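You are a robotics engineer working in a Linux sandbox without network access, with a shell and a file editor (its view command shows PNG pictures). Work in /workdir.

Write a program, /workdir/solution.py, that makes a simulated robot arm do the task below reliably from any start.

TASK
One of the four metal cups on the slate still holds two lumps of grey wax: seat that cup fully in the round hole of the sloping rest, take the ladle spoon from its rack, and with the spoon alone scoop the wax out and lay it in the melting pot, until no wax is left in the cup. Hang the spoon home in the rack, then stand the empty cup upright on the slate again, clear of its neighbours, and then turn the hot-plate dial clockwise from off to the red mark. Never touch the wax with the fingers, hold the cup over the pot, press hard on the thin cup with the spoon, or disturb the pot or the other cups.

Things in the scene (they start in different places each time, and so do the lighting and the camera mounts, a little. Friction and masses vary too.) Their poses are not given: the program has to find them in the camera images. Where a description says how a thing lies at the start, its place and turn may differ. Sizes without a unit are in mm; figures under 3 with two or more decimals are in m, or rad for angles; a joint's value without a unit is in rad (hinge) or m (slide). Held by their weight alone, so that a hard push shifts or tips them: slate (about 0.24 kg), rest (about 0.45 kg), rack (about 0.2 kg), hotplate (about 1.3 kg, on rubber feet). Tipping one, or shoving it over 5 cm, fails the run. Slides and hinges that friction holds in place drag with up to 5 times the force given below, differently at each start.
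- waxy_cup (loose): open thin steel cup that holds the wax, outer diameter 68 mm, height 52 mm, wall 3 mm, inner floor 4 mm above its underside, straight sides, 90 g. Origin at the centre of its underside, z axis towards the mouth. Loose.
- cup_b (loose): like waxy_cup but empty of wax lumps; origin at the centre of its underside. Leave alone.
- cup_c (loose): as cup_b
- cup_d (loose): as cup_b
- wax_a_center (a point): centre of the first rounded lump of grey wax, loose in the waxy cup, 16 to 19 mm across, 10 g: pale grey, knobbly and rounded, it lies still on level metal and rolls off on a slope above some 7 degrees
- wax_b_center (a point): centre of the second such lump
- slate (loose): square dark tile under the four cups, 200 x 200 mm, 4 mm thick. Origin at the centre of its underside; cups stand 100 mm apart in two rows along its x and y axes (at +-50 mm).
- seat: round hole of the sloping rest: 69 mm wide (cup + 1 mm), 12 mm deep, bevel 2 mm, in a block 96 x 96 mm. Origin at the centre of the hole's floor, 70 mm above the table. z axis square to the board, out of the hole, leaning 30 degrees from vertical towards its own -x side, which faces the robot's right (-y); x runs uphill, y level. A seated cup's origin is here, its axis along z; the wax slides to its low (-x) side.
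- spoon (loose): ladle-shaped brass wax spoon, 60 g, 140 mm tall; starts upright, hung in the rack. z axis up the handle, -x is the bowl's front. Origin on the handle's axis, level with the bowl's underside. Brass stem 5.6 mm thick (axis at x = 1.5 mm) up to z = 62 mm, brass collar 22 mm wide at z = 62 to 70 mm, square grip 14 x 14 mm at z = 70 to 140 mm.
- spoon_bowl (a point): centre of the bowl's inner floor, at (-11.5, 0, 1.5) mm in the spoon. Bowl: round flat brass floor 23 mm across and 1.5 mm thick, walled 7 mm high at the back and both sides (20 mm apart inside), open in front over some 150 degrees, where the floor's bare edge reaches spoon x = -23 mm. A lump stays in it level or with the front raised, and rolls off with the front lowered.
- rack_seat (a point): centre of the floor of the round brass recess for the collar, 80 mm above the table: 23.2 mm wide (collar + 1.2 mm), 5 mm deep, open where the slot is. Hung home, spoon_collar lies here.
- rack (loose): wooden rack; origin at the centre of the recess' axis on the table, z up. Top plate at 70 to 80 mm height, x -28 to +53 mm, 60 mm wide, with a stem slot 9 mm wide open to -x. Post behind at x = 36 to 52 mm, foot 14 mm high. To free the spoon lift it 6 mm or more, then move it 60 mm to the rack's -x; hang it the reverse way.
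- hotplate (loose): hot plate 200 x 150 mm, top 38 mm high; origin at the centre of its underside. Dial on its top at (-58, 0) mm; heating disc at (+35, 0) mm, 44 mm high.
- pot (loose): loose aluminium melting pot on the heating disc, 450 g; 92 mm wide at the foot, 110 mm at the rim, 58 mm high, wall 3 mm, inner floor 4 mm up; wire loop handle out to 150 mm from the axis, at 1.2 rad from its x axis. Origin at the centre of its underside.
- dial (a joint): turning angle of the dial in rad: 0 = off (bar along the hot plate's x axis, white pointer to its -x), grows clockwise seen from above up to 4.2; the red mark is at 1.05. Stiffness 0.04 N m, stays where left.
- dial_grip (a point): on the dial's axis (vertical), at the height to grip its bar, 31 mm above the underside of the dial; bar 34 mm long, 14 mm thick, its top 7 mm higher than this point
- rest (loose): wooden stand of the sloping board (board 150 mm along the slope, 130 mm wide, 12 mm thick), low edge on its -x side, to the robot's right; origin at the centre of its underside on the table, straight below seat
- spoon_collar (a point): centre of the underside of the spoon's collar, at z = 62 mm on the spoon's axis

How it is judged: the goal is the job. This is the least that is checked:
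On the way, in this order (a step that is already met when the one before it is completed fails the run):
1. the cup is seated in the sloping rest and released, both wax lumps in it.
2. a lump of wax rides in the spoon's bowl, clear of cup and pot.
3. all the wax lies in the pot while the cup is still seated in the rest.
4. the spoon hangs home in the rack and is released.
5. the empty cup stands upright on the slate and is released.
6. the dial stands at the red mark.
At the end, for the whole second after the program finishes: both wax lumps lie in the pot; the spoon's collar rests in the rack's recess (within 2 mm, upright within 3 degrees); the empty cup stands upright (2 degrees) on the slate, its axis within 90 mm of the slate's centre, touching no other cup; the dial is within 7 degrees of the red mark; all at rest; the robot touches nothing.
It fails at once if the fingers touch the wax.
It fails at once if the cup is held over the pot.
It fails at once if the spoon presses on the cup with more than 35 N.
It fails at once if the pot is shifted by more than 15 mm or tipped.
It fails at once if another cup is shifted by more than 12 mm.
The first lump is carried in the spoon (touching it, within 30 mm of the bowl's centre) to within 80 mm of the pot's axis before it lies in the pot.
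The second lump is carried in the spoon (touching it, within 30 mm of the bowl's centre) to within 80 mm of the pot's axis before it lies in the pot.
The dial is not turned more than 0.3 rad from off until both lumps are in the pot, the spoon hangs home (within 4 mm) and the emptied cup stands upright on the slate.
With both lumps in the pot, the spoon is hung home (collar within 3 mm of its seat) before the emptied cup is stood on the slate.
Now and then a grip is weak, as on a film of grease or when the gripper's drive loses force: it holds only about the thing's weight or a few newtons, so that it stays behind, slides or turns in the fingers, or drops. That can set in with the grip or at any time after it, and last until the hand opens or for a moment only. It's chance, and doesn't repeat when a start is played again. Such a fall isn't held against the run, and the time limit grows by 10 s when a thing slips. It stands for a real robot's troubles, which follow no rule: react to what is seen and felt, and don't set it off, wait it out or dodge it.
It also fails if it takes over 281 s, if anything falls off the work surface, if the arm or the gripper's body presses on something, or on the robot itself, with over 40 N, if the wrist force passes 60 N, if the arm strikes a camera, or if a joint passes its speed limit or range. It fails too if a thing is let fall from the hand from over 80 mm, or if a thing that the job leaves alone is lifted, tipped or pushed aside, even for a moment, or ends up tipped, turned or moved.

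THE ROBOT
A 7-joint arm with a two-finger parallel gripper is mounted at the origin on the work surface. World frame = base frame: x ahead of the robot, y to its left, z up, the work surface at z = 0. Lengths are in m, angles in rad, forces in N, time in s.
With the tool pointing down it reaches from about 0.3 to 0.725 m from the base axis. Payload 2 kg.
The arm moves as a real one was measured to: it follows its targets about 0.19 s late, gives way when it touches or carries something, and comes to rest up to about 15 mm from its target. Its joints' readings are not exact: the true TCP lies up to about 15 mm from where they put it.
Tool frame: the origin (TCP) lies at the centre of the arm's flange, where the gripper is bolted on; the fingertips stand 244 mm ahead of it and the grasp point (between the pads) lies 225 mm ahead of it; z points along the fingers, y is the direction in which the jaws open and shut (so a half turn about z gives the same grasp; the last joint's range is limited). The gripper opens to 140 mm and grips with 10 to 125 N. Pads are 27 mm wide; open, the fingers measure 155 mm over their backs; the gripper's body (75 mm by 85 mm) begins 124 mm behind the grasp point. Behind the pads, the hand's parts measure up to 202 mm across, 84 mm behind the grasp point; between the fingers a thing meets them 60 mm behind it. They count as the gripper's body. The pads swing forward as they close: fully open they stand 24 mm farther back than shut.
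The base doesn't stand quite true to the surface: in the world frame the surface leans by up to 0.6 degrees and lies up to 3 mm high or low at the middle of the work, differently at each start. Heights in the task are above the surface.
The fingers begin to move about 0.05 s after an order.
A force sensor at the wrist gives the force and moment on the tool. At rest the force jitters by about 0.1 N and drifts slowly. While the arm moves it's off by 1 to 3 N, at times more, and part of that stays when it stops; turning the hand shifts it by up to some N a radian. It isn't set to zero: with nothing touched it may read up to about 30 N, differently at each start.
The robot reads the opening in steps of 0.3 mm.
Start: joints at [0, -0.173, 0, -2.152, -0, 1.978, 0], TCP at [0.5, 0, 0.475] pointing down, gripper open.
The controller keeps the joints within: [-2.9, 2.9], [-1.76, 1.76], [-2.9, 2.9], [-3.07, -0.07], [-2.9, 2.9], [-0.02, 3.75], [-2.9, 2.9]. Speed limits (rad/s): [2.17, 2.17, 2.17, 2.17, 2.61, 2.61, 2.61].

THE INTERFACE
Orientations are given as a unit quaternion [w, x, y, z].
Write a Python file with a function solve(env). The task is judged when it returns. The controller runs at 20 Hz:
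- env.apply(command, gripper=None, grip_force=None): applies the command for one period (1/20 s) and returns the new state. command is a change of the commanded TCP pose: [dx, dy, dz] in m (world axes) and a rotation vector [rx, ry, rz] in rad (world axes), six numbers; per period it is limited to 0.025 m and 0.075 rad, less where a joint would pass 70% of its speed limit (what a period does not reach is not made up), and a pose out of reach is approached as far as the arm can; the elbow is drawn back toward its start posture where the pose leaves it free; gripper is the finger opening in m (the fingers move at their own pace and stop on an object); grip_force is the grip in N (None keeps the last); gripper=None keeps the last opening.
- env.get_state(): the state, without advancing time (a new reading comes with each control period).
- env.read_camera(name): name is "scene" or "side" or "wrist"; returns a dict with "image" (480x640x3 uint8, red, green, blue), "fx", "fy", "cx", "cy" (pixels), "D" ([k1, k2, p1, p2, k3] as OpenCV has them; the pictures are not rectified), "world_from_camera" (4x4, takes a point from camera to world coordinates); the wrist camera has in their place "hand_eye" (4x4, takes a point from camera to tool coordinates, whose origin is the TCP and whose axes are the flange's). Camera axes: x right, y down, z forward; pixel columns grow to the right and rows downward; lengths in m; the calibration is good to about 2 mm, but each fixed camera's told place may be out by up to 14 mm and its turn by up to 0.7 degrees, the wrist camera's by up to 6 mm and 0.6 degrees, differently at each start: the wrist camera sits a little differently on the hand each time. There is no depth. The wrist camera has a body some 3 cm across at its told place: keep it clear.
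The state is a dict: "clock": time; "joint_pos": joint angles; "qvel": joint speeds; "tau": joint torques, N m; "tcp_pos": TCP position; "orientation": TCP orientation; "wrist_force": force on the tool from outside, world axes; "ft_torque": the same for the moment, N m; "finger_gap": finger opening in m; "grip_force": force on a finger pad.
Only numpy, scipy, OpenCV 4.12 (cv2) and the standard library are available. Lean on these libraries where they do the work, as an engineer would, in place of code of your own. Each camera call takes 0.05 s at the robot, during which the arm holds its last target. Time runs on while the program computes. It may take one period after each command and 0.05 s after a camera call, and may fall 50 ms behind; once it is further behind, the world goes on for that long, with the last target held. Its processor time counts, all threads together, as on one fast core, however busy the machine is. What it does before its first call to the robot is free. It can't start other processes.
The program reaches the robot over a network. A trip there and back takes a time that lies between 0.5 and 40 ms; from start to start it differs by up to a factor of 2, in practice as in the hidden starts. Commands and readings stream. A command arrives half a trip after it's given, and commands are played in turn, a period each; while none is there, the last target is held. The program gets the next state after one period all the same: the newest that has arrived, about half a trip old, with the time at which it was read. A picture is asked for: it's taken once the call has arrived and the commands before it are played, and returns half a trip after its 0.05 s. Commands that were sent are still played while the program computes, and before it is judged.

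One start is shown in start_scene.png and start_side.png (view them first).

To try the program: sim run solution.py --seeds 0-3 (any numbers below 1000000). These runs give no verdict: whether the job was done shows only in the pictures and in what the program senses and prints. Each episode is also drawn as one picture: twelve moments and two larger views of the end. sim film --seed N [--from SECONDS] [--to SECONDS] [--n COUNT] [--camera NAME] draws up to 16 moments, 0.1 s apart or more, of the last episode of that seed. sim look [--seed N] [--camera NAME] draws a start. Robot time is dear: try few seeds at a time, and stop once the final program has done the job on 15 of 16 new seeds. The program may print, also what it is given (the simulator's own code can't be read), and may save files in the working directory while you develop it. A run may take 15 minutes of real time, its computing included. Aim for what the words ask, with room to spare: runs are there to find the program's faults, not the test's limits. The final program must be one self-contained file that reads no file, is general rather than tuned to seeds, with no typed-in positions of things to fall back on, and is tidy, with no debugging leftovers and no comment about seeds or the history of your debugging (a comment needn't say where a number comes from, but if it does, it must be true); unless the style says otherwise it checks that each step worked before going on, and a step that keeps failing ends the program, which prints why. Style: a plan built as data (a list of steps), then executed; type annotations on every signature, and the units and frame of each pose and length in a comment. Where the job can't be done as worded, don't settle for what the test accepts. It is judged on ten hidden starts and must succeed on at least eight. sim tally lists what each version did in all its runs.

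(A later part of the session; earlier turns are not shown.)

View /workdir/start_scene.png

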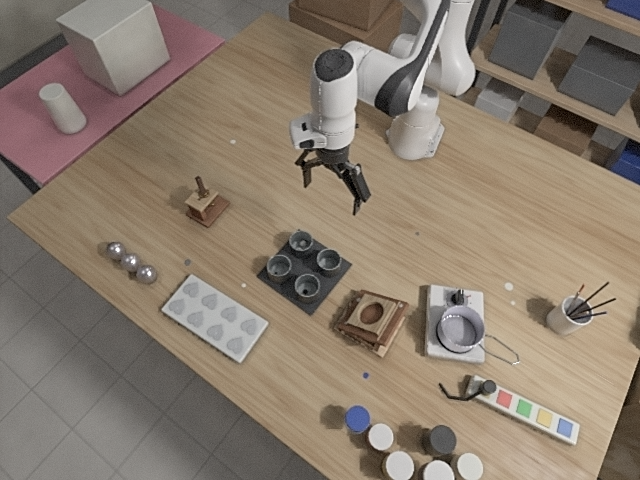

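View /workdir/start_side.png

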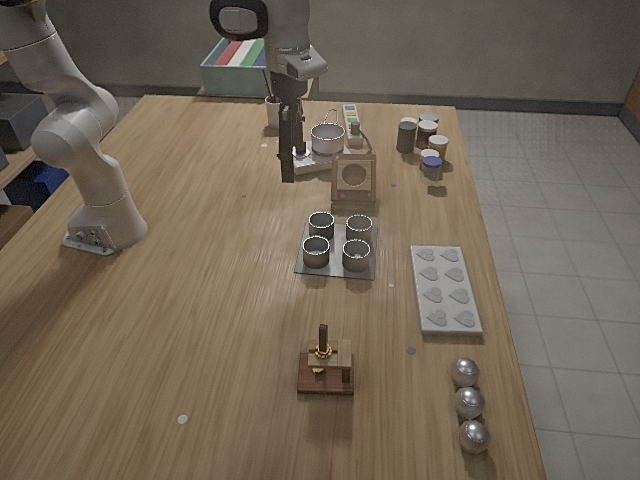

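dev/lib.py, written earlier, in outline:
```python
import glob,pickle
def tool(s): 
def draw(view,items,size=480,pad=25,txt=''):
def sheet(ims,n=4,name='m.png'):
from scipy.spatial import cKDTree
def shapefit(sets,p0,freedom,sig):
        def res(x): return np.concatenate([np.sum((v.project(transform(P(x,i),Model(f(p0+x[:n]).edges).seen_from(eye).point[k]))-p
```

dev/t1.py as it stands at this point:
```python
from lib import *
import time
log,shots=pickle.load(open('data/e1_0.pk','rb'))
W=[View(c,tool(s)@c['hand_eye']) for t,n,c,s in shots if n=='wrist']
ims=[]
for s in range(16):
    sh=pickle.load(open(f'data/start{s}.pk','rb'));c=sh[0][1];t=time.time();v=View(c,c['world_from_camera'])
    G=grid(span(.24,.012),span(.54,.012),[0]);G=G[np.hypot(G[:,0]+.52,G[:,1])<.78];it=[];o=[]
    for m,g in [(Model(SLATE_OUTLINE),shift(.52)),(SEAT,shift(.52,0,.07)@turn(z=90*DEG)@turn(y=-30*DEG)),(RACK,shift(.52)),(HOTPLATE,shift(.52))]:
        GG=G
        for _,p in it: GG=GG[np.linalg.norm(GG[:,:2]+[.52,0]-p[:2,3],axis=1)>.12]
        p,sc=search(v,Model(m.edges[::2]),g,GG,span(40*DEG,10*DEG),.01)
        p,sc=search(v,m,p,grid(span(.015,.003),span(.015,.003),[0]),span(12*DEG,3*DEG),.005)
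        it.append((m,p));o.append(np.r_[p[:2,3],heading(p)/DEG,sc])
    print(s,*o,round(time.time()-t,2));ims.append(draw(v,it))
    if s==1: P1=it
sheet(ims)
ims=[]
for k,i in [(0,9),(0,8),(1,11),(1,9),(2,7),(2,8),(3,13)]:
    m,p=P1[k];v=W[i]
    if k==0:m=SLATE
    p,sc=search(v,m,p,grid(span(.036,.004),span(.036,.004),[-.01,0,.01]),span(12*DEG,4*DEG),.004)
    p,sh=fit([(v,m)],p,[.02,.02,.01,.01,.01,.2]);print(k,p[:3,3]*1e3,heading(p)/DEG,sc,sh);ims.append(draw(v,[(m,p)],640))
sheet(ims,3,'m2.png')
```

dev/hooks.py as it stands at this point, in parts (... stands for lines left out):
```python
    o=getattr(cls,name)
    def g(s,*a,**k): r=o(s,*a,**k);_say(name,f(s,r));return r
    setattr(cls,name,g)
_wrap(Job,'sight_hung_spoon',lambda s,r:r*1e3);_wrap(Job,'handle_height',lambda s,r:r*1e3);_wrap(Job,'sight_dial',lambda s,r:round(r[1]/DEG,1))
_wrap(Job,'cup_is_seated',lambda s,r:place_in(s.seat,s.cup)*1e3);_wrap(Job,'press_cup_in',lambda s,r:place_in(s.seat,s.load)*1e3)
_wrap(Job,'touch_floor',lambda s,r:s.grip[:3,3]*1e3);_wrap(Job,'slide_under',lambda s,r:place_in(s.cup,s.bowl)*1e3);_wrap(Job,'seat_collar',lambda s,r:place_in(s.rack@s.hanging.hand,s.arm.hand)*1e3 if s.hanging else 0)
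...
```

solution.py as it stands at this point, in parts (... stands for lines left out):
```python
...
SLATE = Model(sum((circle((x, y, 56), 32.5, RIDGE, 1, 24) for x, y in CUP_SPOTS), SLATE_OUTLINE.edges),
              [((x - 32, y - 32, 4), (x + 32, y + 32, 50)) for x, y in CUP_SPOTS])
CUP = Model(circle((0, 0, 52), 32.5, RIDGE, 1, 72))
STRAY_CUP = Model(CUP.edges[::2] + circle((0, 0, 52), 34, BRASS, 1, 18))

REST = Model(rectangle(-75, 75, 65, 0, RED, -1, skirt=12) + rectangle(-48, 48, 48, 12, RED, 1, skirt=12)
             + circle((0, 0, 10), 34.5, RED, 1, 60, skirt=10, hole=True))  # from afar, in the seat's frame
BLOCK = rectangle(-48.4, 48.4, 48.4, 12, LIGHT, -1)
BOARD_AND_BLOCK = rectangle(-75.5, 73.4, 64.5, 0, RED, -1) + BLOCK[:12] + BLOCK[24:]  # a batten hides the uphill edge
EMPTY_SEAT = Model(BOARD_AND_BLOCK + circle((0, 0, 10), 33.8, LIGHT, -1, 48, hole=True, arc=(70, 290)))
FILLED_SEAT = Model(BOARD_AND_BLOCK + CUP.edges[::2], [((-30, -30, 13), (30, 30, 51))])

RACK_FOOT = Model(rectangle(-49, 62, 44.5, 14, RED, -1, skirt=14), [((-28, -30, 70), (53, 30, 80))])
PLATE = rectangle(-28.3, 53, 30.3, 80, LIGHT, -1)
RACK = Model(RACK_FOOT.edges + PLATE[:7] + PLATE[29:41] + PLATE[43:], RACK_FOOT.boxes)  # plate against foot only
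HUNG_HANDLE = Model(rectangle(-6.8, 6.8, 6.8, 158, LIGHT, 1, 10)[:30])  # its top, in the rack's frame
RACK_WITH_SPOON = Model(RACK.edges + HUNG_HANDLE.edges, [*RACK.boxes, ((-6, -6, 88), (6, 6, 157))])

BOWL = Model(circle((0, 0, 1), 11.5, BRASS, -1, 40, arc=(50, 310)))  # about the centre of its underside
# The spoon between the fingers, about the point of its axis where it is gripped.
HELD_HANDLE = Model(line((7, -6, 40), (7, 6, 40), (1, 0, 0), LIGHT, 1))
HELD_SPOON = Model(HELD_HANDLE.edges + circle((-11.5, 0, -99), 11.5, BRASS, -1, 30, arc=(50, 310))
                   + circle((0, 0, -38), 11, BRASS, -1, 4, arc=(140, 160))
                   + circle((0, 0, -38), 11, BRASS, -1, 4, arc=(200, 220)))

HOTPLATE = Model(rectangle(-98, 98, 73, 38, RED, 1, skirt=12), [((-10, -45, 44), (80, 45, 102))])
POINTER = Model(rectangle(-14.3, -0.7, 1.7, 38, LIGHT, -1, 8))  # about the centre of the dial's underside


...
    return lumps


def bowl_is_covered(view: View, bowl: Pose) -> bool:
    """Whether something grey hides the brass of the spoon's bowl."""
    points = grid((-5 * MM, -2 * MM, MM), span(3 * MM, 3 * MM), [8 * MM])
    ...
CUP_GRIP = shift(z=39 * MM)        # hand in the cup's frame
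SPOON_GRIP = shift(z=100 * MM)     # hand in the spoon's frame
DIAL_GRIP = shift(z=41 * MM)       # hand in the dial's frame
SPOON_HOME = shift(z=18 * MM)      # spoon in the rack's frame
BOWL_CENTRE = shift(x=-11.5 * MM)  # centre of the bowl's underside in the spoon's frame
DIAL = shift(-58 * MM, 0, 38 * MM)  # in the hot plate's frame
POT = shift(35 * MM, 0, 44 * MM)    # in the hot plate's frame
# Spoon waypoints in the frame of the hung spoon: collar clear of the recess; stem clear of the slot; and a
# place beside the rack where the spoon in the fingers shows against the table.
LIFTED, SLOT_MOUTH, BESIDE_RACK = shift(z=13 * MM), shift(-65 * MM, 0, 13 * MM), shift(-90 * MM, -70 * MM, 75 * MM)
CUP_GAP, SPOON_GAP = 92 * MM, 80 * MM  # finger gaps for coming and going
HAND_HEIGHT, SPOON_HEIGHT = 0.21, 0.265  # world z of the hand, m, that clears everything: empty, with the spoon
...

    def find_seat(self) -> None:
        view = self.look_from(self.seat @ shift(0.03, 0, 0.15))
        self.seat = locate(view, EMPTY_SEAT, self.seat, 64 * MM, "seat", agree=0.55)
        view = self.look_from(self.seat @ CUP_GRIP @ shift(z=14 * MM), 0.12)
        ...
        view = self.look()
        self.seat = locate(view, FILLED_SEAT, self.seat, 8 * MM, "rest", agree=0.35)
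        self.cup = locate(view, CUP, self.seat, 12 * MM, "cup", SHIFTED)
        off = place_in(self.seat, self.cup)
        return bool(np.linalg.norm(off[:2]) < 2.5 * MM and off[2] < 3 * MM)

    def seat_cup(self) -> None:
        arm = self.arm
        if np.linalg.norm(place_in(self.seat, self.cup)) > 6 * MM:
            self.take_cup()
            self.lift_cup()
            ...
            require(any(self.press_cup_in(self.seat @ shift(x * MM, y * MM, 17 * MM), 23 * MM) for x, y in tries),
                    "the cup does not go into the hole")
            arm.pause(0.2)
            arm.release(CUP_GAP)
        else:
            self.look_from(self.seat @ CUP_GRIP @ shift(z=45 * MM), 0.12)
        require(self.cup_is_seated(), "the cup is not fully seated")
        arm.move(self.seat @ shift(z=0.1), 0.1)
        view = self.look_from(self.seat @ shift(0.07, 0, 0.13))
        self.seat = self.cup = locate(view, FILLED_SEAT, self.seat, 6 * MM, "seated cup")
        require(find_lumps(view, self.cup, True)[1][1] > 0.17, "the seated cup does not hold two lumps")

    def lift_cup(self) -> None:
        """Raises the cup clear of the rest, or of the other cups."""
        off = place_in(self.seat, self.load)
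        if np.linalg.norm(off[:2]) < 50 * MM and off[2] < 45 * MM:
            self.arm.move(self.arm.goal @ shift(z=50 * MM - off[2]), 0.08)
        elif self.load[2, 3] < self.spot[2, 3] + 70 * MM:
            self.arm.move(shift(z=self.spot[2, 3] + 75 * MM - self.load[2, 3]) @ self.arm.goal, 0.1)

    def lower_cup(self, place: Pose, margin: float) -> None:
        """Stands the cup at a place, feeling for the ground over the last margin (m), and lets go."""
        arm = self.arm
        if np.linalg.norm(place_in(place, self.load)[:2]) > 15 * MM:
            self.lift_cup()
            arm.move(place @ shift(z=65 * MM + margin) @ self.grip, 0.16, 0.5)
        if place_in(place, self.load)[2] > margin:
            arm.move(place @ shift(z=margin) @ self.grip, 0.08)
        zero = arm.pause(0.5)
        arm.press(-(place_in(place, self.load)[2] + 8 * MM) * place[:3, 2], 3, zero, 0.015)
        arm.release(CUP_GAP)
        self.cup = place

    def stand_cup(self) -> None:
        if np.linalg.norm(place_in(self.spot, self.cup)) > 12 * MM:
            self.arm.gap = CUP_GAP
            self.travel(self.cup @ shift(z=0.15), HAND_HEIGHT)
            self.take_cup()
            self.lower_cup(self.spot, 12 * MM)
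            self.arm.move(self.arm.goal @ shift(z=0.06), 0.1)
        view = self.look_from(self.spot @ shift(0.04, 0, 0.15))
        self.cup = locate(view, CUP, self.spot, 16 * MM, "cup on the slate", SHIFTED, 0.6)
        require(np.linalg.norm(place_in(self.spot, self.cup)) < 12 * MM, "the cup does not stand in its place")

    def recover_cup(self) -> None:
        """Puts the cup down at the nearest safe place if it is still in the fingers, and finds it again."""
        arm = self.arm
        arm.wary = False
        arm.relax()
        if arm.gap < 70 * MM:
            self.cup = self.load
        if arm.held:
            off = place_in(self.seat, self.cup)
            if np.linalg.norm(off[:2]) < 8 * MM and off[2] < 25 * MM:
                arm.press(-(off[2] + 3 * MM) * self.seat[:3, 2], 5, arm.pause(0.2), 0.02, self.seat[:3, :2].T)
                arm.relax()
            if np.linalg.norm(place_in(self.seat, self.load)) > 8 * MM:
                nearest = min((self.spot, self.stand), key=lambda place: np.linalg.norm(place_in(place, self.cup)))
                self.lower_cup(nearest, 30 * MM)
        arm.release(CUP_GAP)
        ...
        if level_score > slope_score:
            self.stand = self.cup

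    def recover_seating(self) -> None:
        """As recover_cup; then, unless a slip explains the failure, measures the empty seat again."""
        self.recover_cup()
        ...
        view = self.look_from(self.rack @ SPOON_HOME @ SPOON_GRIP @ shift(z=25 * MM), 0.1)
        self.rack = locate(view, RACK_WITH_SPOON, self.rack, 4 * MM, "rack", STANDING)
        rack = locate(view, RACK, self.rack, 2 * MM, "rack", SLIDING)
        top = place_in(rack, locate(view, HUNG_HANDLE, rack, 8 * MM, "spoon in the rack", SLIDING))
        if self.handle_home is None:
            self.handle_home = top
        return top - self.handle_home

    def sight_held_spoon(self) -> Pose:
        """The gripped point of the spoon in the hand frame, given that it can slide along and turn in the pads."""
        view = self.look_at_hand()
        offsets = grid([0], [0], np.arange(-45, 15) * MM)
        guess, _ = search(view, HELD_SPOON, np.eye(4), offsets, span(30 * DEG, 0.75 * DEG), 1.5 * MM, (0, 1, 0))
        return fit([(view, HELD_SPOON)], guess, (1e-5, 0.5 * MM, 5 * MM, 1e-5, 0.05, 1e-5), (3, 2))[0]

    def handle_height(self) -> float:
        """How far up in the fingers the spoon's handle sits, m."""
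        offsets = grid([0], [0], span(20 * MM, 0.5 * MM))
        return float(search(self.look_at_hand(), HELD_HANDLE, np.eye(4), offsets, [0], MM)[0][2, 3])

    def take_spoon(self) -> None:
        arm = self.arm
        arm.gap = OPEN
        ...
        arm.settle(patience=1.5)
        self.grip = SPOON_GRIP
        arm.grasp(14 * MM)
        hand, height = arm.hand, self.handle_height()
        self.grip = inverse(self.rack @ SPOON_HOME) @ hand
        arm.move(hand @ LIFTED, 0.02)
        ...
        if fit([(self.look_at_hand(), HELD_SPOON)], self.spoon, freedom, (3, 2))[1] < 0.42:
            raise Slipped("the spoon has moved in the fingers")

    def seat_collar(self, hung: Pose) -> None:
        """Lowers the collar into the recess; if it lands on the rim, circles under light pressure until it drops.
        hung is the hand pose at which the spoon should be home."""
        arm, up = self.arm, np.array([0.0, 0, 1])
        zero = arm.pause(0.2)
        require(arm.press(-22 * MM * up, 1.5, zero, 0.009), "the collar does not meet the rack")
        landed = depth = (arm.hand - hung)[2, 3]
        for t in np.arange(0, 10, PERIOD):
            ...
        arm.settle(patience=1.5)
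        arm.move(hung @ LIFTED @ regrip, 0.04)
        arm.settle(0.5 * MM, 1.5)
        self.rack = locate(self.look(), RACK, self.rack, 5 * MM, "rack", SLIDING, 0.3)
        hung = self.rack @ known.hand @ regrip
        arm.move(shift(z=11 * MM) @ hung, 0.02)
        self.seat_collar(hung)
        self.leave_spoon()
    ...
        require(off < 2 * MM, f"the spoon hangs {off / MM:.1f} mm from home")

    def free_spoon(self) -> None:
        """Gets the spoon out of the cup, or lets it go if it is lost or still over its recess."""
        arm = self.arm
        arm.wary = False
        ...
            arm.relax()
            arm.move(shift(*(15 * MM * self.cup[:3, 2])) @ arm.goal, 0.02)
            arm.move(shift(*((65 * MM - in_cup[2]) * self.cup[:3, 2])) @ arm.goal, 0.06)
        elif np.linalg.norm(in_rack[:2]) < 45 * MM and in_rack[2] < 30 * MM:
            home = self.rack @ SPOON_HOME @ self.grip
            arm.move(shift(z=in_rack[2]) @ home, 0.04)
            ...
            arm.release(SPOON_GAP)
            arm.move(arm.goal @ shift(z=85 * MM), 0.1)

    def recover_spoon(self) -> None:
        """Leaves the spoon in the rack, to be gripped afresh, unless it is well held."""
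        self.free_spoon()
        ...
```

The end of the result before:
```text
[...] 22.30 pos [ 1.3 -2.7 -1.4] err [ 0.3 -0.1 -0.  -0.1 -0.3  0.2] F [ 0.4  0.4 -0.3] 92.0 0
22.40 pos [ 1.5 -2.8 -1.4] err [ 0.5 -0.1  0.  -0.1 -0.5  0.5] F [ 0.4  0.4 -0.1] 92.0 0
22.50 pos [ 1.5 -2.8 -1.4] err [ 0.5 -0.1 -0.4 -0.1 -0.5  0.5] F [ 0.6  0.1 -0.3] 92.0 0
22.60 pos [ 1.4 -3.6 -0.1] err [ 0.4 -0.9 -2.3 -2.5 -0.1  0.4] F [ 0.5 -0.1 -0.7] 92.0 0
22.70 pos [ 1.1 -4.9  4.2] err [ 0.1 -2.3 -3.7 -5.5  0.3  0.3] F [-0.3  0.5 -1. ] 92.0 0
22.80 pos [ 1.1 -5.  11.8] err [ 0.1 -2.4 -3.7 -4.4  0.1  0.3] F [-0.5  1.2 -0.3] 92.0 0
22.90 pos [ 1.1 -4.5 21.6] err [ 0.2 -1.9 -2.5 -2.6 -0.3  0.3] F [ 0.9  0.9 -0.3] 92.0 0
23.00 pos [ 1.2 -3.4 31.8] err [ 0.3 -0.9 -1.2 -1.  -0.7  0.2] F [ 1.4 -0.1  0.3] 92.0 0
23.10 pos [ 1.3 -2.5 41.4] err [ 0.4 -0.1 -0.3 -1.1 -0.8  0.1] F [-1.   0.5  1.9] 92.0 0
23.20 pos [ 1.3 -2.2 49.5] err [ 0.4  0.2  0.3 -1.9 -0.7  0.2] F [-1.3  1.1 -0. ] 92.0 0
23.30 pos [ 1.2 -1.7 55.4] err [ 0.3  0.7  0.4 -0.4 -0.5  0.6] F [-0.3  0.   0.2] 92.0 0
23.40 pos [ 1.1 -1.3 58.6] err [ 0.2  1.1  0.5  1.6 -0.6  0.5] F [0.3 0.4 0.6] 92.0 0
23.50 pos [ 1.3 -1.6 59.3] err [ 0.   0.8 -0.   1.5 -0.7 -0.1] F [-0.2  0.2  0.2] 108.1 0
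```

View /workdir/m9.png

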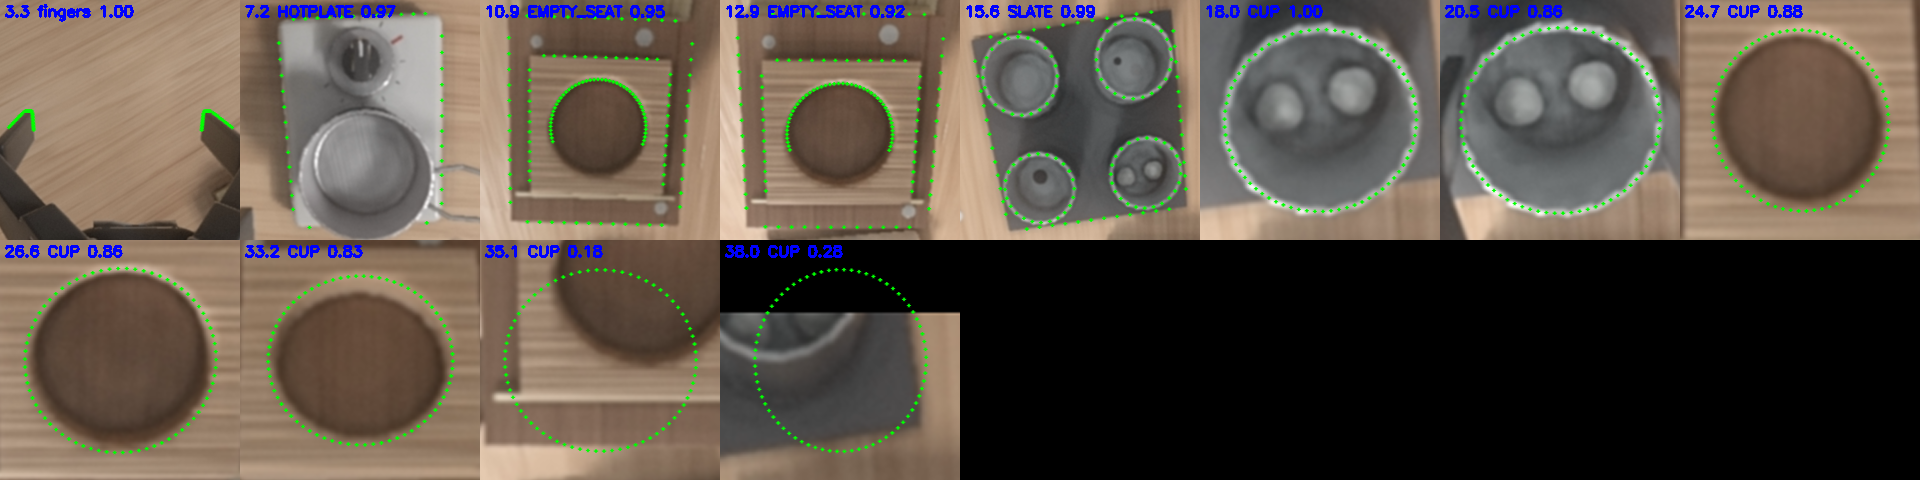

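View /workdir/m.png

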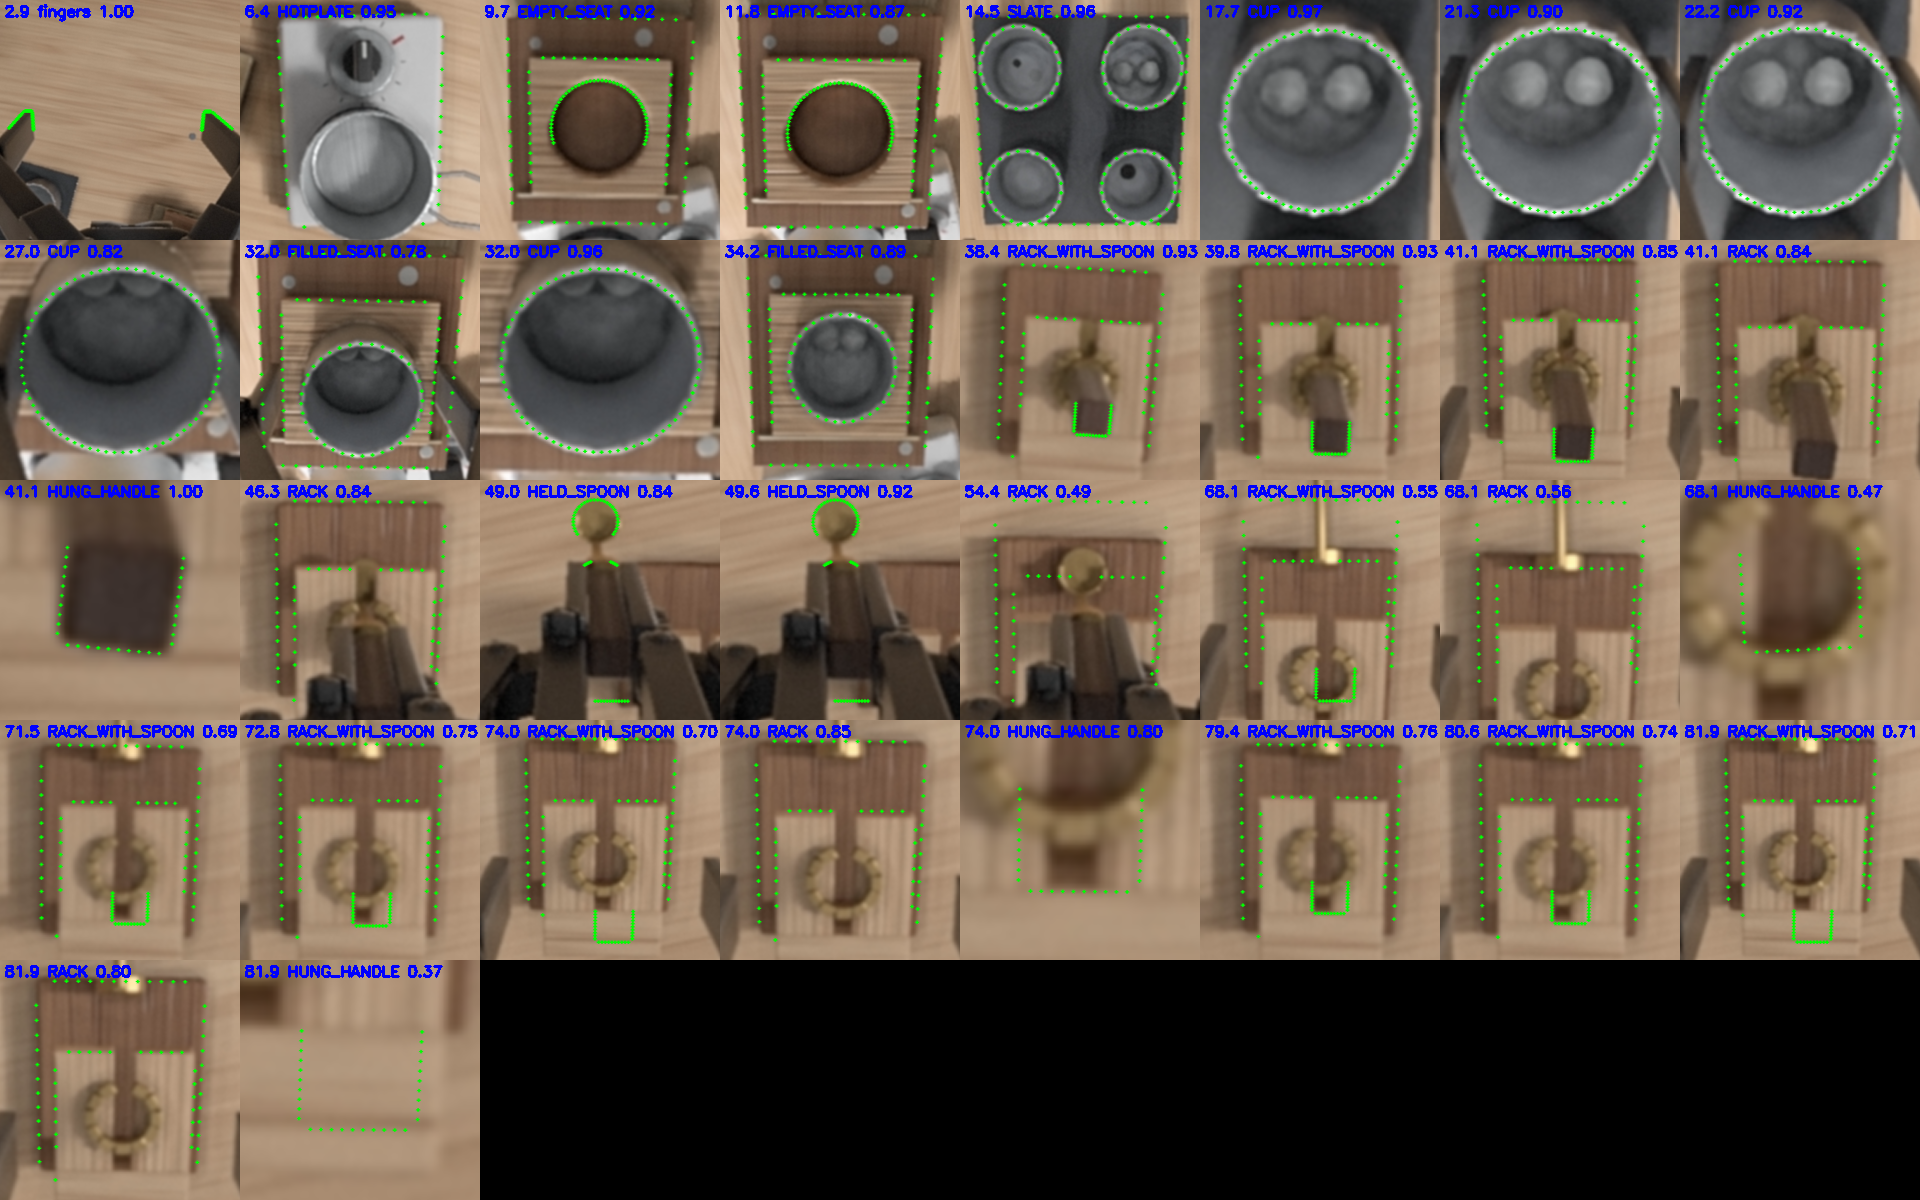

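```bash
cd /workdir && cat > dev/hs2.py <<'E'
from lib import *
ims=[]
for r in (11,10,8,'6b',7):
    log,shots,notes=load(r);N=[x for x in notes if isinstance(x,tuple) and x[0]=='HELD_SPOON']
    print(r,place_in(np.eye(4),N[0][2])*1e3,N[0][2][:3,2])
    for i in (N[0][1]-3,N[0][1],N[-1][1]):
        v=View(shots[i][2],N[0][2]);c=v.project(np.array([0,0,0.]));x,y=int(c[0]),int(c[1])
        im=cv2.resize((255*(shots[i][2]['image'][y-80:y+100,x-50:x+50,::-1]/255.)**.7).astype('u1'),None,fx=3,fy=3,interpolation=cv2.INTER_CUBIC)
        for z in (-20,-10,0,10): 
            p=(v.project(np.array([7,9,40+z])*MM)-[x-50,y-80])*3;cv2.circle(im,tuple(p.astype(int)),2,(0,255,0),-1)
        ims.append(im)
        zs=np.arange(-30,21,2.);print('  ',np.round(v.sample(v.project(grid([7*MM],[0],(40+zs)*MM))[None])[0,:,LIGHT]*10).astype(int))
sheet(ims,6)
E
python3 dev/hs2.py
```

View /workdir/m.png

```text
11 [-84.01 -11.76 206.37] [ 0.23  0.   -0.97]
   [ 2  2  2  2  2  2  2  2  2  2  2  2  2  3  7 10 10  9 10 10 10 10 10 10 10 10]
   [ 2  2  2  2  2  2  2  2  2  2  2  2  2  2  5  6  6  6  6  6  7  8  9 10 10 10]
   [ 2  2  2  2  2  2  2  2  2  2  2  2  2  2  4  6  6  6  6  6  7  9  9 10 10 10]
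10 [-82.71  -4.68 207.4 ] [ 0.23 -0.   -0.97]
   [ 3  2  2  2  2  2  2  2  2  2  2  2  2  2  3  8 10 10 10 11 11 11 11 11 11 11]
   [2 1 1 1 2 2 2 2 2 2 2 2 2 2 3 6 8 8 8 8 8 8 8 7 7 7]
   [2 2 1 1 1 2 2 2 2 2 2 2 2 2 3 6 8 8 8 8 8 8 7 7 7 7]
8 [-80.93  -7.76 202.97] [ 0.23  0.   -0.97]
   [ 2  2  2  2  2  2  2  2  2  2  2  2  2  2  4  9 11 10 10 10 11 11 11 11 11 11]
   [2 1 1 1 1 2 1 1 1 2 2 2 2 2 3 6 7 7 6 6 7 7 7 7 7 7]
   [2 1 1 2 1 2 1 1 1 2 2 2 2 2 3 6 7 6 6 7 7 7 7 7 7 7]
6b [-79.85 -10.36 199.74] [ 0.23 -0.   -0.97]
   [ 2  2  2  2  2  2  2  2  2  2  2  2  2  2  4  9 11 11 11 11 11 11 10 11 11 11]
   [ 2  2  2  2  2  2  2  2  2  2  2  2  2  2  3  6  7  7  8  8  8  9 10 10 11 11]
   [ 1  1  1  1  1  1  1  1  2  2  2  2  3  3  5 11 13 13 13 13 13 13 13 13 13 13]
7 [-79.94  -7.37 202.84] [ 0.23 -0.   -0.97]
   [ 2  2  2  2  2  2  2  2  2  2  2  2  2  2  7 10 11 10 10 10 10 10 10 10 10 10]
   [2 2 2 2 2 2 2 2 2 2 2 2 2 2 4 6 6 6 6 6 7 7 8 8 9 9]
   [2 2 2 2 2 2 2 2 2 2 2 2 2 2 4 6 6 6 6 6 7 7 8 8 9 9]
```

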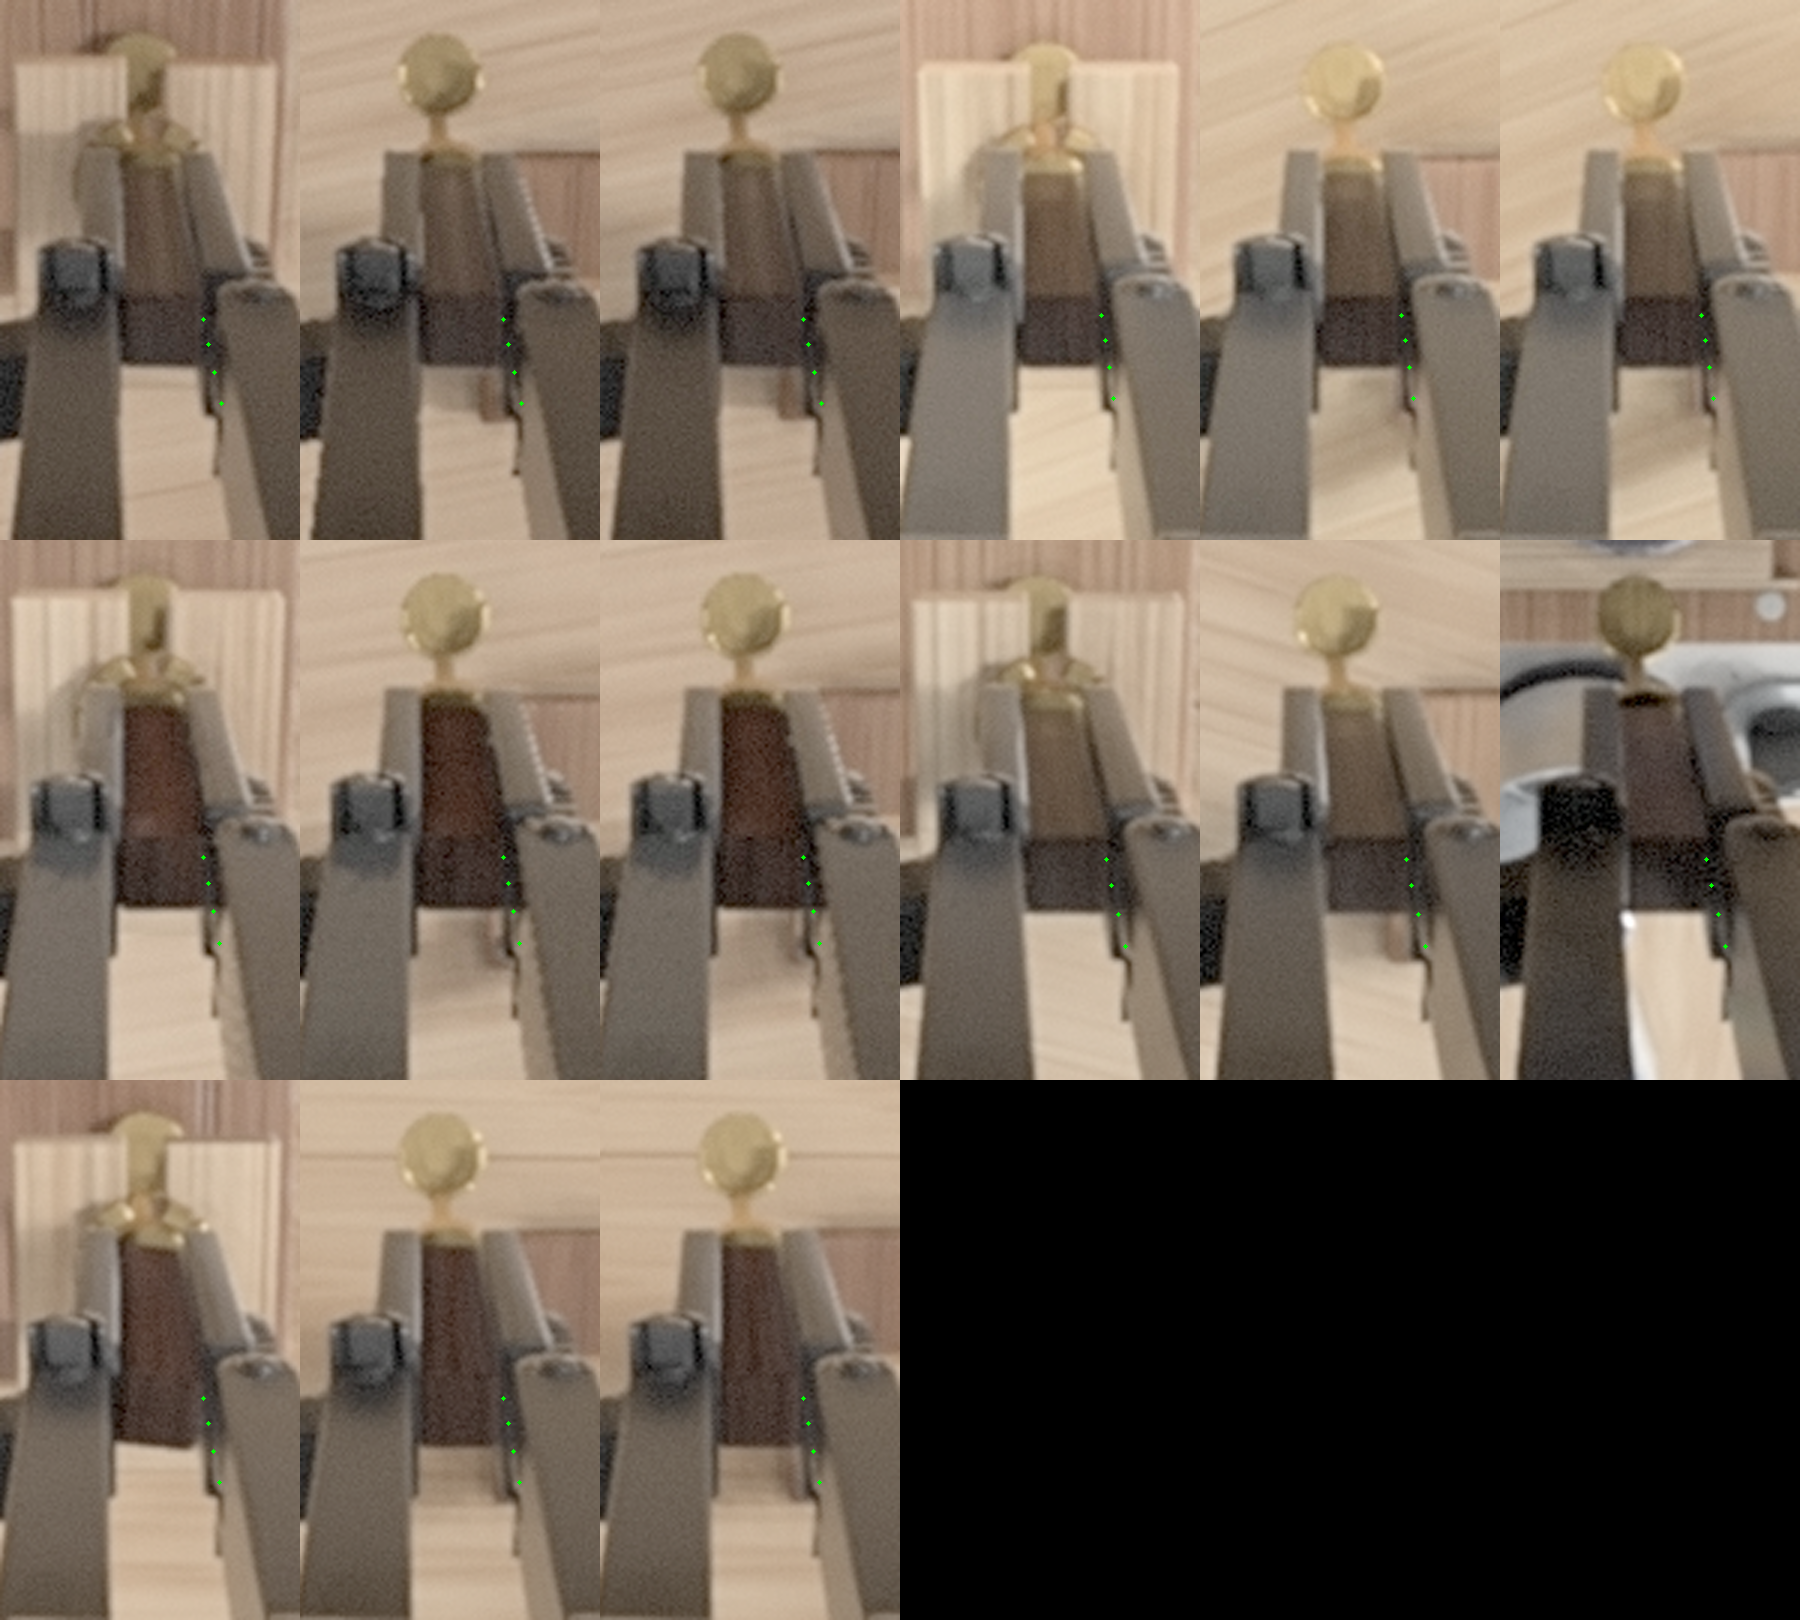

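```bash
cd /workdir && python3 - <<'E'
exec(open('dev/sub.py').read())
sub(D,"STRAY_CUP = Model(CUP.edges[::2] + circle((0, 0, 52), 34, BRASS, 1, 18))\n","")
between(D,"# The spoon between the fingers","\nHOTPLATE =","")
t=open(D).read();open(D,'w').write(t[:t.index('def bowl_is_covered')]+'''def is_grey(view: View, points: Array) -> Array:
    """Whether wax or steel, rather than wood or brass, shows at each of some points (n, 3), m."""
    return view.sample(view.project(points)[None])[0, :, BRASS] < 0.4


def bowl_is_covered(view: View, bowl: Pose) -> bool:
    """Whether something grey hides the brass of the spoon's bowl."""
    points = grid((-5 * MM, -2 * MM, MM), span(3 * MM, 3 * MM), [8 * MM])
    return bool(is_grey(view, transform(bowl, points)).mean() > 0.5)


def handle_top(view: View) -> Array:
    """Where the dark handle ends between the fingers: a point on the line of sight to its top's far edge,
    hand frame, m."""
    points = grid(np.arange(-15, 48, 0.5), span(3, 1.5))[:, ::-1].reshape(-1, 5, 2) * MM
    points = np.insert(points, 0, 7 * MM, axis=2)
    light = np.log(view.sample(view.project(points))[..., LIGHT].mean(1) + 0.1)
    return points[4 + np.argmax(light[8:] - light[:-8]), 2]


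def find_held_spoon(view: View) -> tuple[Pose, float]:
    """The gripped point of the spoon in the hand frame, given that it can turn about the pads' centre and
    slide along its handle; and the contrast of its bowl there."""
    sight_line, poses, scores = np.array([view.camera[:3, 3], handle_top(view)]), [], []
    for pitch in span(35 * DEG, 0.25 * DEG):
        eye, top = transform(turn(y=-pitch), sight_line)
        slid = top[2] + (eye[2] - top[2]) * (7 * MM - top[0]) / (eye[0] - top[0]) - 40 * MM
        poses.append(turn(y=pitch) @ shift(z=np.clip(slid, -45 * MM, 15 * MM)))
        scores.append(search(view, BOWL, poses[-1] @ HELD_BOWL, grid([0], span(MM, MM), [0]), [0], 1.5 * MM)[1])
    scores = np.convolve(scores, np.hanning(7) / 3, "same")
    return poses[int(np.argmax(scores))], float(scores.max())
''')
sub(D,"# about the centre of its underside\n","# about the centre of its underside\nHELD_BOWL = shift(-11.5 * MM, 0, -100 * MM)  # that centre from the point of the handle's axis that is gripped\n")
sub(J,"LIFTED, SLOT_MOUTH, BESIDE_RACK = shift(z=13 * MM), shift(-65 * MM, 0, 13 * MM), shift(-90 * MM, -70 * MM, 75 * MM)","LIFTED, SLOT_MOUTH, BESIDE_RACK = shift(z=22 * MM), shift(-65 * MM, 0, 22 * MM), shift(-90 * MM, -70 * MM, 75 * MM)")
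between(J,"        arm.release(CUP_GAP)\n        arm.move(arm.goal @ shift(z=0.06), 0.1)\n        arm.gap = OPEN","    def recover_seating",'''        arm.release(CUP_GAP)
        view = self.look_from(arm.goal @ shift(z=50 * MM), 0.1)
        try:
            self.cup = locate(view, CUP, self.cup, 12 * MM, "cup", SHIFTED, 0.7)
            require(is_grey(view, transform(self.cup, MOUTH)).all(), "what was found is not the cup")
        except StepFailed:
            self.find_stray_cup()
        if self.cup[2, 2] > np.cos(10 * DEG):
            self.stand = self.cup

    def find_stray_cup(self) -> None:
        """Seeks the cup standing around where it was last thought to be, or on the rest."""
        self.arm.gap = OPEN
        ground = shift(*(self.cup - self.spot)[:2, 3]) @ self.spot
        view = self.look_from(ground @ shift(0.05, 0, HAND_HEIGHT), height=HAND_HEIGHT)
        around = grid(span(0.16, 2.5 * MM), span(0.16, 2.5 * MM), [0])
        for x, y in CUP_SPOTS:
            other = transform(self.slate, (x * MM, y * MM, 4 * MM))
            if np.linalg.norm(other - self.spot[:3, 3]) > 50 * MM:
                around = around[np.linalg.norm(ground[:3, 3] + around - other, axis=1) > 50 * MM]
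        on_rest = grid(span(20 * MM, 2 * MM), span(20 * MM, 2 * MM), (0, 6 * MM, 12 * MM)) @ self.seat[:3, :3].T
        found = [(ground, -1.0)]
        for guess, offsets in ((ground, around), (self.seat, on_rest)):
            grey = is_grey(view, transform(guess, MOUTH) + offsets)
            if grey.any():
                found.append(search(view, CUP, guess, offsets[grey], [0], 3 * MM))
        self.cup = locate(view, CUP, max(found, key=lambda pair: pair[1])[0], 3 * MM, "cup", SHIFTED, 0.6)

''')
sub(J,'''            off = place_in(self.seat, self.cup)
            if np.linalg.norm(off[:2]) < 8 * MM and off[2] < 25 * MM:
                arm.press(-(off[2] + 3 * MM) * self.seat[:3, 2], 5, arm.pause(0.2), 0.02, self.seat[:3, :2].T)
                arm.relax()
''','''            off = place_in(self.seat, self.cup)
            if np.linalg.norm(off[:2]) < 8 * MM and off[2] < 25 * MM:
                arm.press(-(off[2] + 3 * MM) * self.seat[:3, 2], 5, arm.pause(0.2), 0.02, self.seat[:3, :2].T)
                arm.relax()
                self.cup = self.seat
''')
sub(J,"SPOON_HOME = shift","MOUTH = [(0, 0, 52 * MM)]          # centre of the cup's mouth in its own frame, m\nSPOON_HOME = shift")
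sub(J,'''        top = place_in(rack, locate(view, HUNG_HANDLE, rack, 8 * MM, "spoon in the rack", SLIDING))
''','''        handle = locate(view, HUNG_HANDLE, rack, 12 * MM, "spoon in the rack", SLIDING)
        light = view.sample(view.project(transform(handle, [[(0, 0, 158 * MM)]])))[0, 0, LIGHT]
        require(light < 0.45, "the spoon's dark handle does not stand in the rack")
        top = place_in(rack, handle)
''')
between(J,"    def sight_held_spoon","    def take_spoon",'''    def sight_held_spoon(self) -> Pose:
        """The gripped point of the spoon in the hand frame."""
        spoon, contrast = find_held_spoon(self.look_at_hand())
        require(contrast > 0.3, "cannot make out the spoon in the fingers")
        return spoon

''')
between(J,"        hand, height = arm.hand, self.handle_height()","    def seat_collar",'''        hand, top = arm.hand, handle_top(self.look_at_hand())
        self.grip = inverse(self.rack @ SPOON_HOME) @ hand
        arm.move(hand @ LIFTED, 0.025)
        arm.settle(patience=1.0)
        if handle_top(self.look_at_hand())[2] < top[2] - 4 * MM:
            raise Slipped("the spoon stays behind in the rack")
        arm.wary = False  # half way along the slot is no place to stop
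        self.rack = locate(self.look(), RACK, self.rack, 6 * MM, "rack", SLIDING, 0.55)
        if at_home:
            self.hanging = Hanging(inverse(self.rack) @ hand, shift(z=top[2] - 40 * MM))
        arm.move(hand @ SLOT_MOUTH, 0.05)
        arm.move(hand @ BESIDE_RACK, 0.15)
        self.spoon = self.sight_held_spoon()
        if arm.weak or abs(self.spoon[2, 3] - (top[2] - 40 * MM)) > 5 * MM or abs(self.spoon[0, 2]) > 2.5 * DEG:
            raise Slipped("the spoon is badly held")
        if at_home:
            self.hanging = replace(self.hanging, spoon=self.spoon)

    def check_spoon(self) -> None:
        """Sees that the spoon's bowl still shows where it did when the spoon was taken."""
        view, expected = self.look_at_hand(), self.spoon @ HELD_BOWL
        seen = self.find_held(view, BOWL, expected, "spoon's bowl")
        if np.linalg.norm(view.project(seen[:3, 3]) - view.project(expected[:3, 3])) > 4:  # px
            raise Slipped("the spoon has moved in the fingers")

''')
sub(J,"require(arm.press(-22 * MM * up, 1.5, zero, 0.009)","require(arm.press(-30 * MM * up, 1.5, zero, 0.01)")
sub(J,'''self.rack = locate(self.look(), RACK, self.rack, 5 * MM, "rack", SLIDING, 0.3)''','''self.rack = locate(self.look(), RACK, self.rack, 12 * MM, "rack", SLIDING, 0.55)''')
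sub(J,"arm.move(shift(z=11 * MM) @ hung, 0.02)","arm.move(shift(z=18 * MM) @ hung, 0.02)")
between(J,"        elif np.linalg.norm(in_rack[:2]) < 45","    def recover_spoon",'''        elif np.linalg.norm(in_rack[:2]) < 5 * MM and self.slipped:
            arm.press(-(in_rack[2] + MM) * self.rack[:3, 2], 2.5, arm.pause(0.2), 0.02)
            arm.release(SPOON_GAP)
            arm.move(arm.goal @ shift(z=85 * MM), 0.1)
        elif np.linalg.norm(in_rack[:2]) < 70 * MM and in_rack[2] < 40 * MM:
            arm.move(shift(z=LIFTED[2, 3] - in_rack[2]) @ arm.goal, 0.04)
            arm.move(self.rack @ SPOON_HOME @ SLOT_MOUTH @ self.grip, 0.04)
            view = self.look_from(self.rack @ shift(0.05, 0, SPOON_HEIGHT + 0.03), height=SPOON_HEIGHT + 0.03)
            self.rack = locate(view, RACK, self.rack, 48 * MM, "rack", STANDING, 0.55)
            arm.move(self.rack @ shift(-0.09, 0, SPOON_HEIGHT))

''')
sub(J,'"""Gets the spoon out of the cup, or lets it go if it is lost or still over its recess."""','"""Gets the spoon clear of cup and rack; lets go if it is lost, or has slipped over its recess."""')
sub(H,"_wrap(Job,'handle_height',lambda s,r:r*1e3);","")
open(H,'a').write('''
_fh=find_held_spoon
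def find_held_spoon(v):
    p,s=_fh(v);_say('HELD',len(_E.shots)-1,'z %.1f pitch %.2f score %.2f top %.1f'%(p[2,3]*1e3,p[0,2]/DEG,s,handle_top(v)[2]*1e3-40));return p,s
''')
E
cat > dev/t1.py <<'E'
from lib import *
import time
for r in (11,10,8,'6b',7):
    log,shots,notes=load(r);N=[x for x in notes if isinstance(x,tuple) and x[0]=='HELD_SPOON'];cam=N[0][2]
    print(r,'grasp top',[handle_top(View(shots[N[0][1]-k][2],cam))[2]*1e3-40 for k in (3,2)]);ref=None
    for n,i,cam,e,b,p,sh,t in N[:5]:
        v=View(shots[i][2],cam);t0=time.time();p,s=find_held_spoon(v);dt=time.time()-t0
        if ref is None: ref=p
        ex=ref@HELD_BOWL;q,share=fit([(v,BOWL)],search(v,BOWL,ex,grid(span(5*MM,MM),span(5*MM,MM),span(4*MM,4*MM)),[0],2.5*MM)[0],SHIFTED)
        print('  ',t,'z %.1f pitch %.2f score %.2f top %.1f  %.2fs'%(p[2,3]*1e3,p[0,2]/DEG,s,handle_top(v)[2]*1e3-40,dt),'bowl share %.2f px'%share,v.project(q[:3,3])-v.project(ex[:3,3]))
    for n,i,cam,e,b,p,sh,t in [x for x in notes if isinstance(x,tuple) and x[0]=='HUNG_HANDLE']:
        v=View(shots[i][2],cam);print('   hung',t,v.sample(v.project(transform(p, [[(0, 0, 158 * MM)]])))[0, 0, LIGHT])
    print('   cups',[round(float(v.sample(v.project(transform(p,MOUTH))[None])[0,0,BRASS]),2) for n,i,cam,e,b,p,sh,t in [x for x in notes if isinstance(x,tuple) and x[0]=='CUP'] for v in [View(shots[i][2],cam)]])
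log,shots,notes=load(9);N=[x for x in notes if isinstance(x,tuple)]
for x in N:
    if x[0]=='CUP': v=View(shots[x[1]][2],x[2]);print(x[7],v.sample(v.project(transform(x[5],MOUTH))[None])[0,0,BRASS])
j=Job.__new__(Job);j.arm=type('A',(),{})();g=lambda n,k:[x for x in N if x[0]==n][k]
j.slate=g('SLATE',0)[5];j.seat=g('EMPTY_SEAT',1)[5];j.spot=j.cup=g('CUP',0)[5];x=g('CUP',2);j.look_from=lambda *a,**k:View(shots[x[1]][2],x[2])
t0=time.time();j.find_stray_cup();print(j.cup[:3,3]*1e3,j.spot[:3,3]*1e3,time.time()-t0)
E
python3 dev/t1.py
```

```text
11 grasp top [np.float64(-2.5), np.float64(-3.0)]
   49.0 z -2.2 pitch -0.25 score 0.84 top -2.5  0.05s bowl share 0.82 px [0.97 0.16]
   49.6 z -2.2 pitch -0.25 score 0.84 top -2.5  0.05s bowl share 0.80 px [0.93 0.07]
   hung 41.1 0.35088822
   hung 68.1 0.52266157
   hung 74.0 0.83508956
   hung 81.9 1.0785847
   cups [-0.03, -0.03, -0.03, -0.05, -0.05]
10 grasp top [np.float64(-1.0), np.float64(-1.0)]
   47.8 z 0.8 pitch -1.50 score 0.64 top -1.0  0.05s bowl share 0.90 px [-1.84  0.43]
   53.0 z -0.2 pitch -1.50 score 0.83 top -2.0  0.05s bowl share 0.78 px [ 0.21 -0.65]
   82.6 z -0.2 pitch -1.50 score 0.83 top -2.0  0.05s bowl share 0.85 px [ 0.12 -0.7 ]
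   117.1 z 0.8 pitch -1.50 score 0.63 top -1.0  0.05s bowl share 0.95 px [-1.67 -0.04]
   hung 39.0 0.5553316
   hung 128.7 0.5437744
   cups [-0.13, -0.15, -0.15, -0.2, -0.18, -0.14, -0.19, -0.2, -0.1]
8 grasp top [np.float64(-2.0), np.float64(-2.0)]
   47.8 z -0.9 pitch -0.50 score 0.89 top -1.5  0.05s bowl share 0.97 px [-0.15  0.1 ]
   52.7 z -2.4 pitch -0.50 score 0.95 top -3.0  0.05s bowl share 0.85 px [ 0.75 -0.13]
   80.9 z -2.2 pitch -0.75 score 0.94 top -3.0  0.05s bowl share 0.88 px [0.39 0.25]
   112.5 z -0.9 pitch -0.50 score 0.89 top -1.5  0.05s bowl share 0.93 px [-0.09  0.04]
   hung 40.2 0.39037895
   hung 121.5 0.4102043
   cups [-0.13, -0.14, -0.14, -0.19, -0.18, -0.16, -0.2, -0.16, -0.15, -0.19, -0.19, -0.11]
6b grasp top [np.float64(-1.0), np.float64(-1.0)]
   63.8 z 0.2 pitch -1.00 score 0.76 top -1.0  0.05s bowl share 0.90 px [-0.37 -0.11]
   69.1 z -0.8 pitch -1.00 score 0.90 top -2.0  0.05s bowl share 0.93 px [ 0.4  -0.18]
   82.5 z -0.5 pitch -1.25 score 0.93 top -2.0  0.05s bowl share 0.85 px [0.19 0.07]
   109.3 z -0.5 pitch -1.25 score 0.91 top -2.0  0.05s bowl share 0.88 px [0.29 0.19]
   110.2 z -0.5 pitch -1.25 score 0.91 top -2.0  0.05s bowl share 0.90 px [0.4  0.08]
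   hung 55.0 0.396605
   cups [-0.13, -0.16, -0.17, -0.11, -0.14, -0.18, -0.18, -0.21, -0.22]
7 grasp top [np.float64(-2.5), np.float64(-2.5)]
   58.2 z -2.2 pitch -0.25 score 0.81 top -2.5  0.05s bowl share 0.93 px [-0.48  0.03]
   63.1 z -3.2 pitch -0.25 score 0.89 top -3.5  0.05s bowl share 0.80 px [ 0.42 -0.1 ]
   90.9 z -3.7 pitch -0.25 score 0.87 top -4.0  0.05s bowl share 0.82 px [ 0.09 -0.41]
   123.5 z -2.2 pitch -0.25 score 0.82 top -2.5  0.05s bowl share 0.93 px [-0.56  0.06]
   hung 50.8 0.3382815
   hung 133.8 0.3328636
   cups [0.0, 0.0, 0.01, 0.0, -0.0, 0.01, 0.01, 0.01, -0.0, -0.0, 0.0, 0.0]
18.0 -0.013825158
20.5 -0.02867477
24.7 0.5161802
26.6 0.4904765
33.2 0.57256097
35.1 0.46160936
38.0 0.041136775
[ 546.51 -166.46    2.41] [ 542.21 -161.56    3.13] 0.03868699073791504
```

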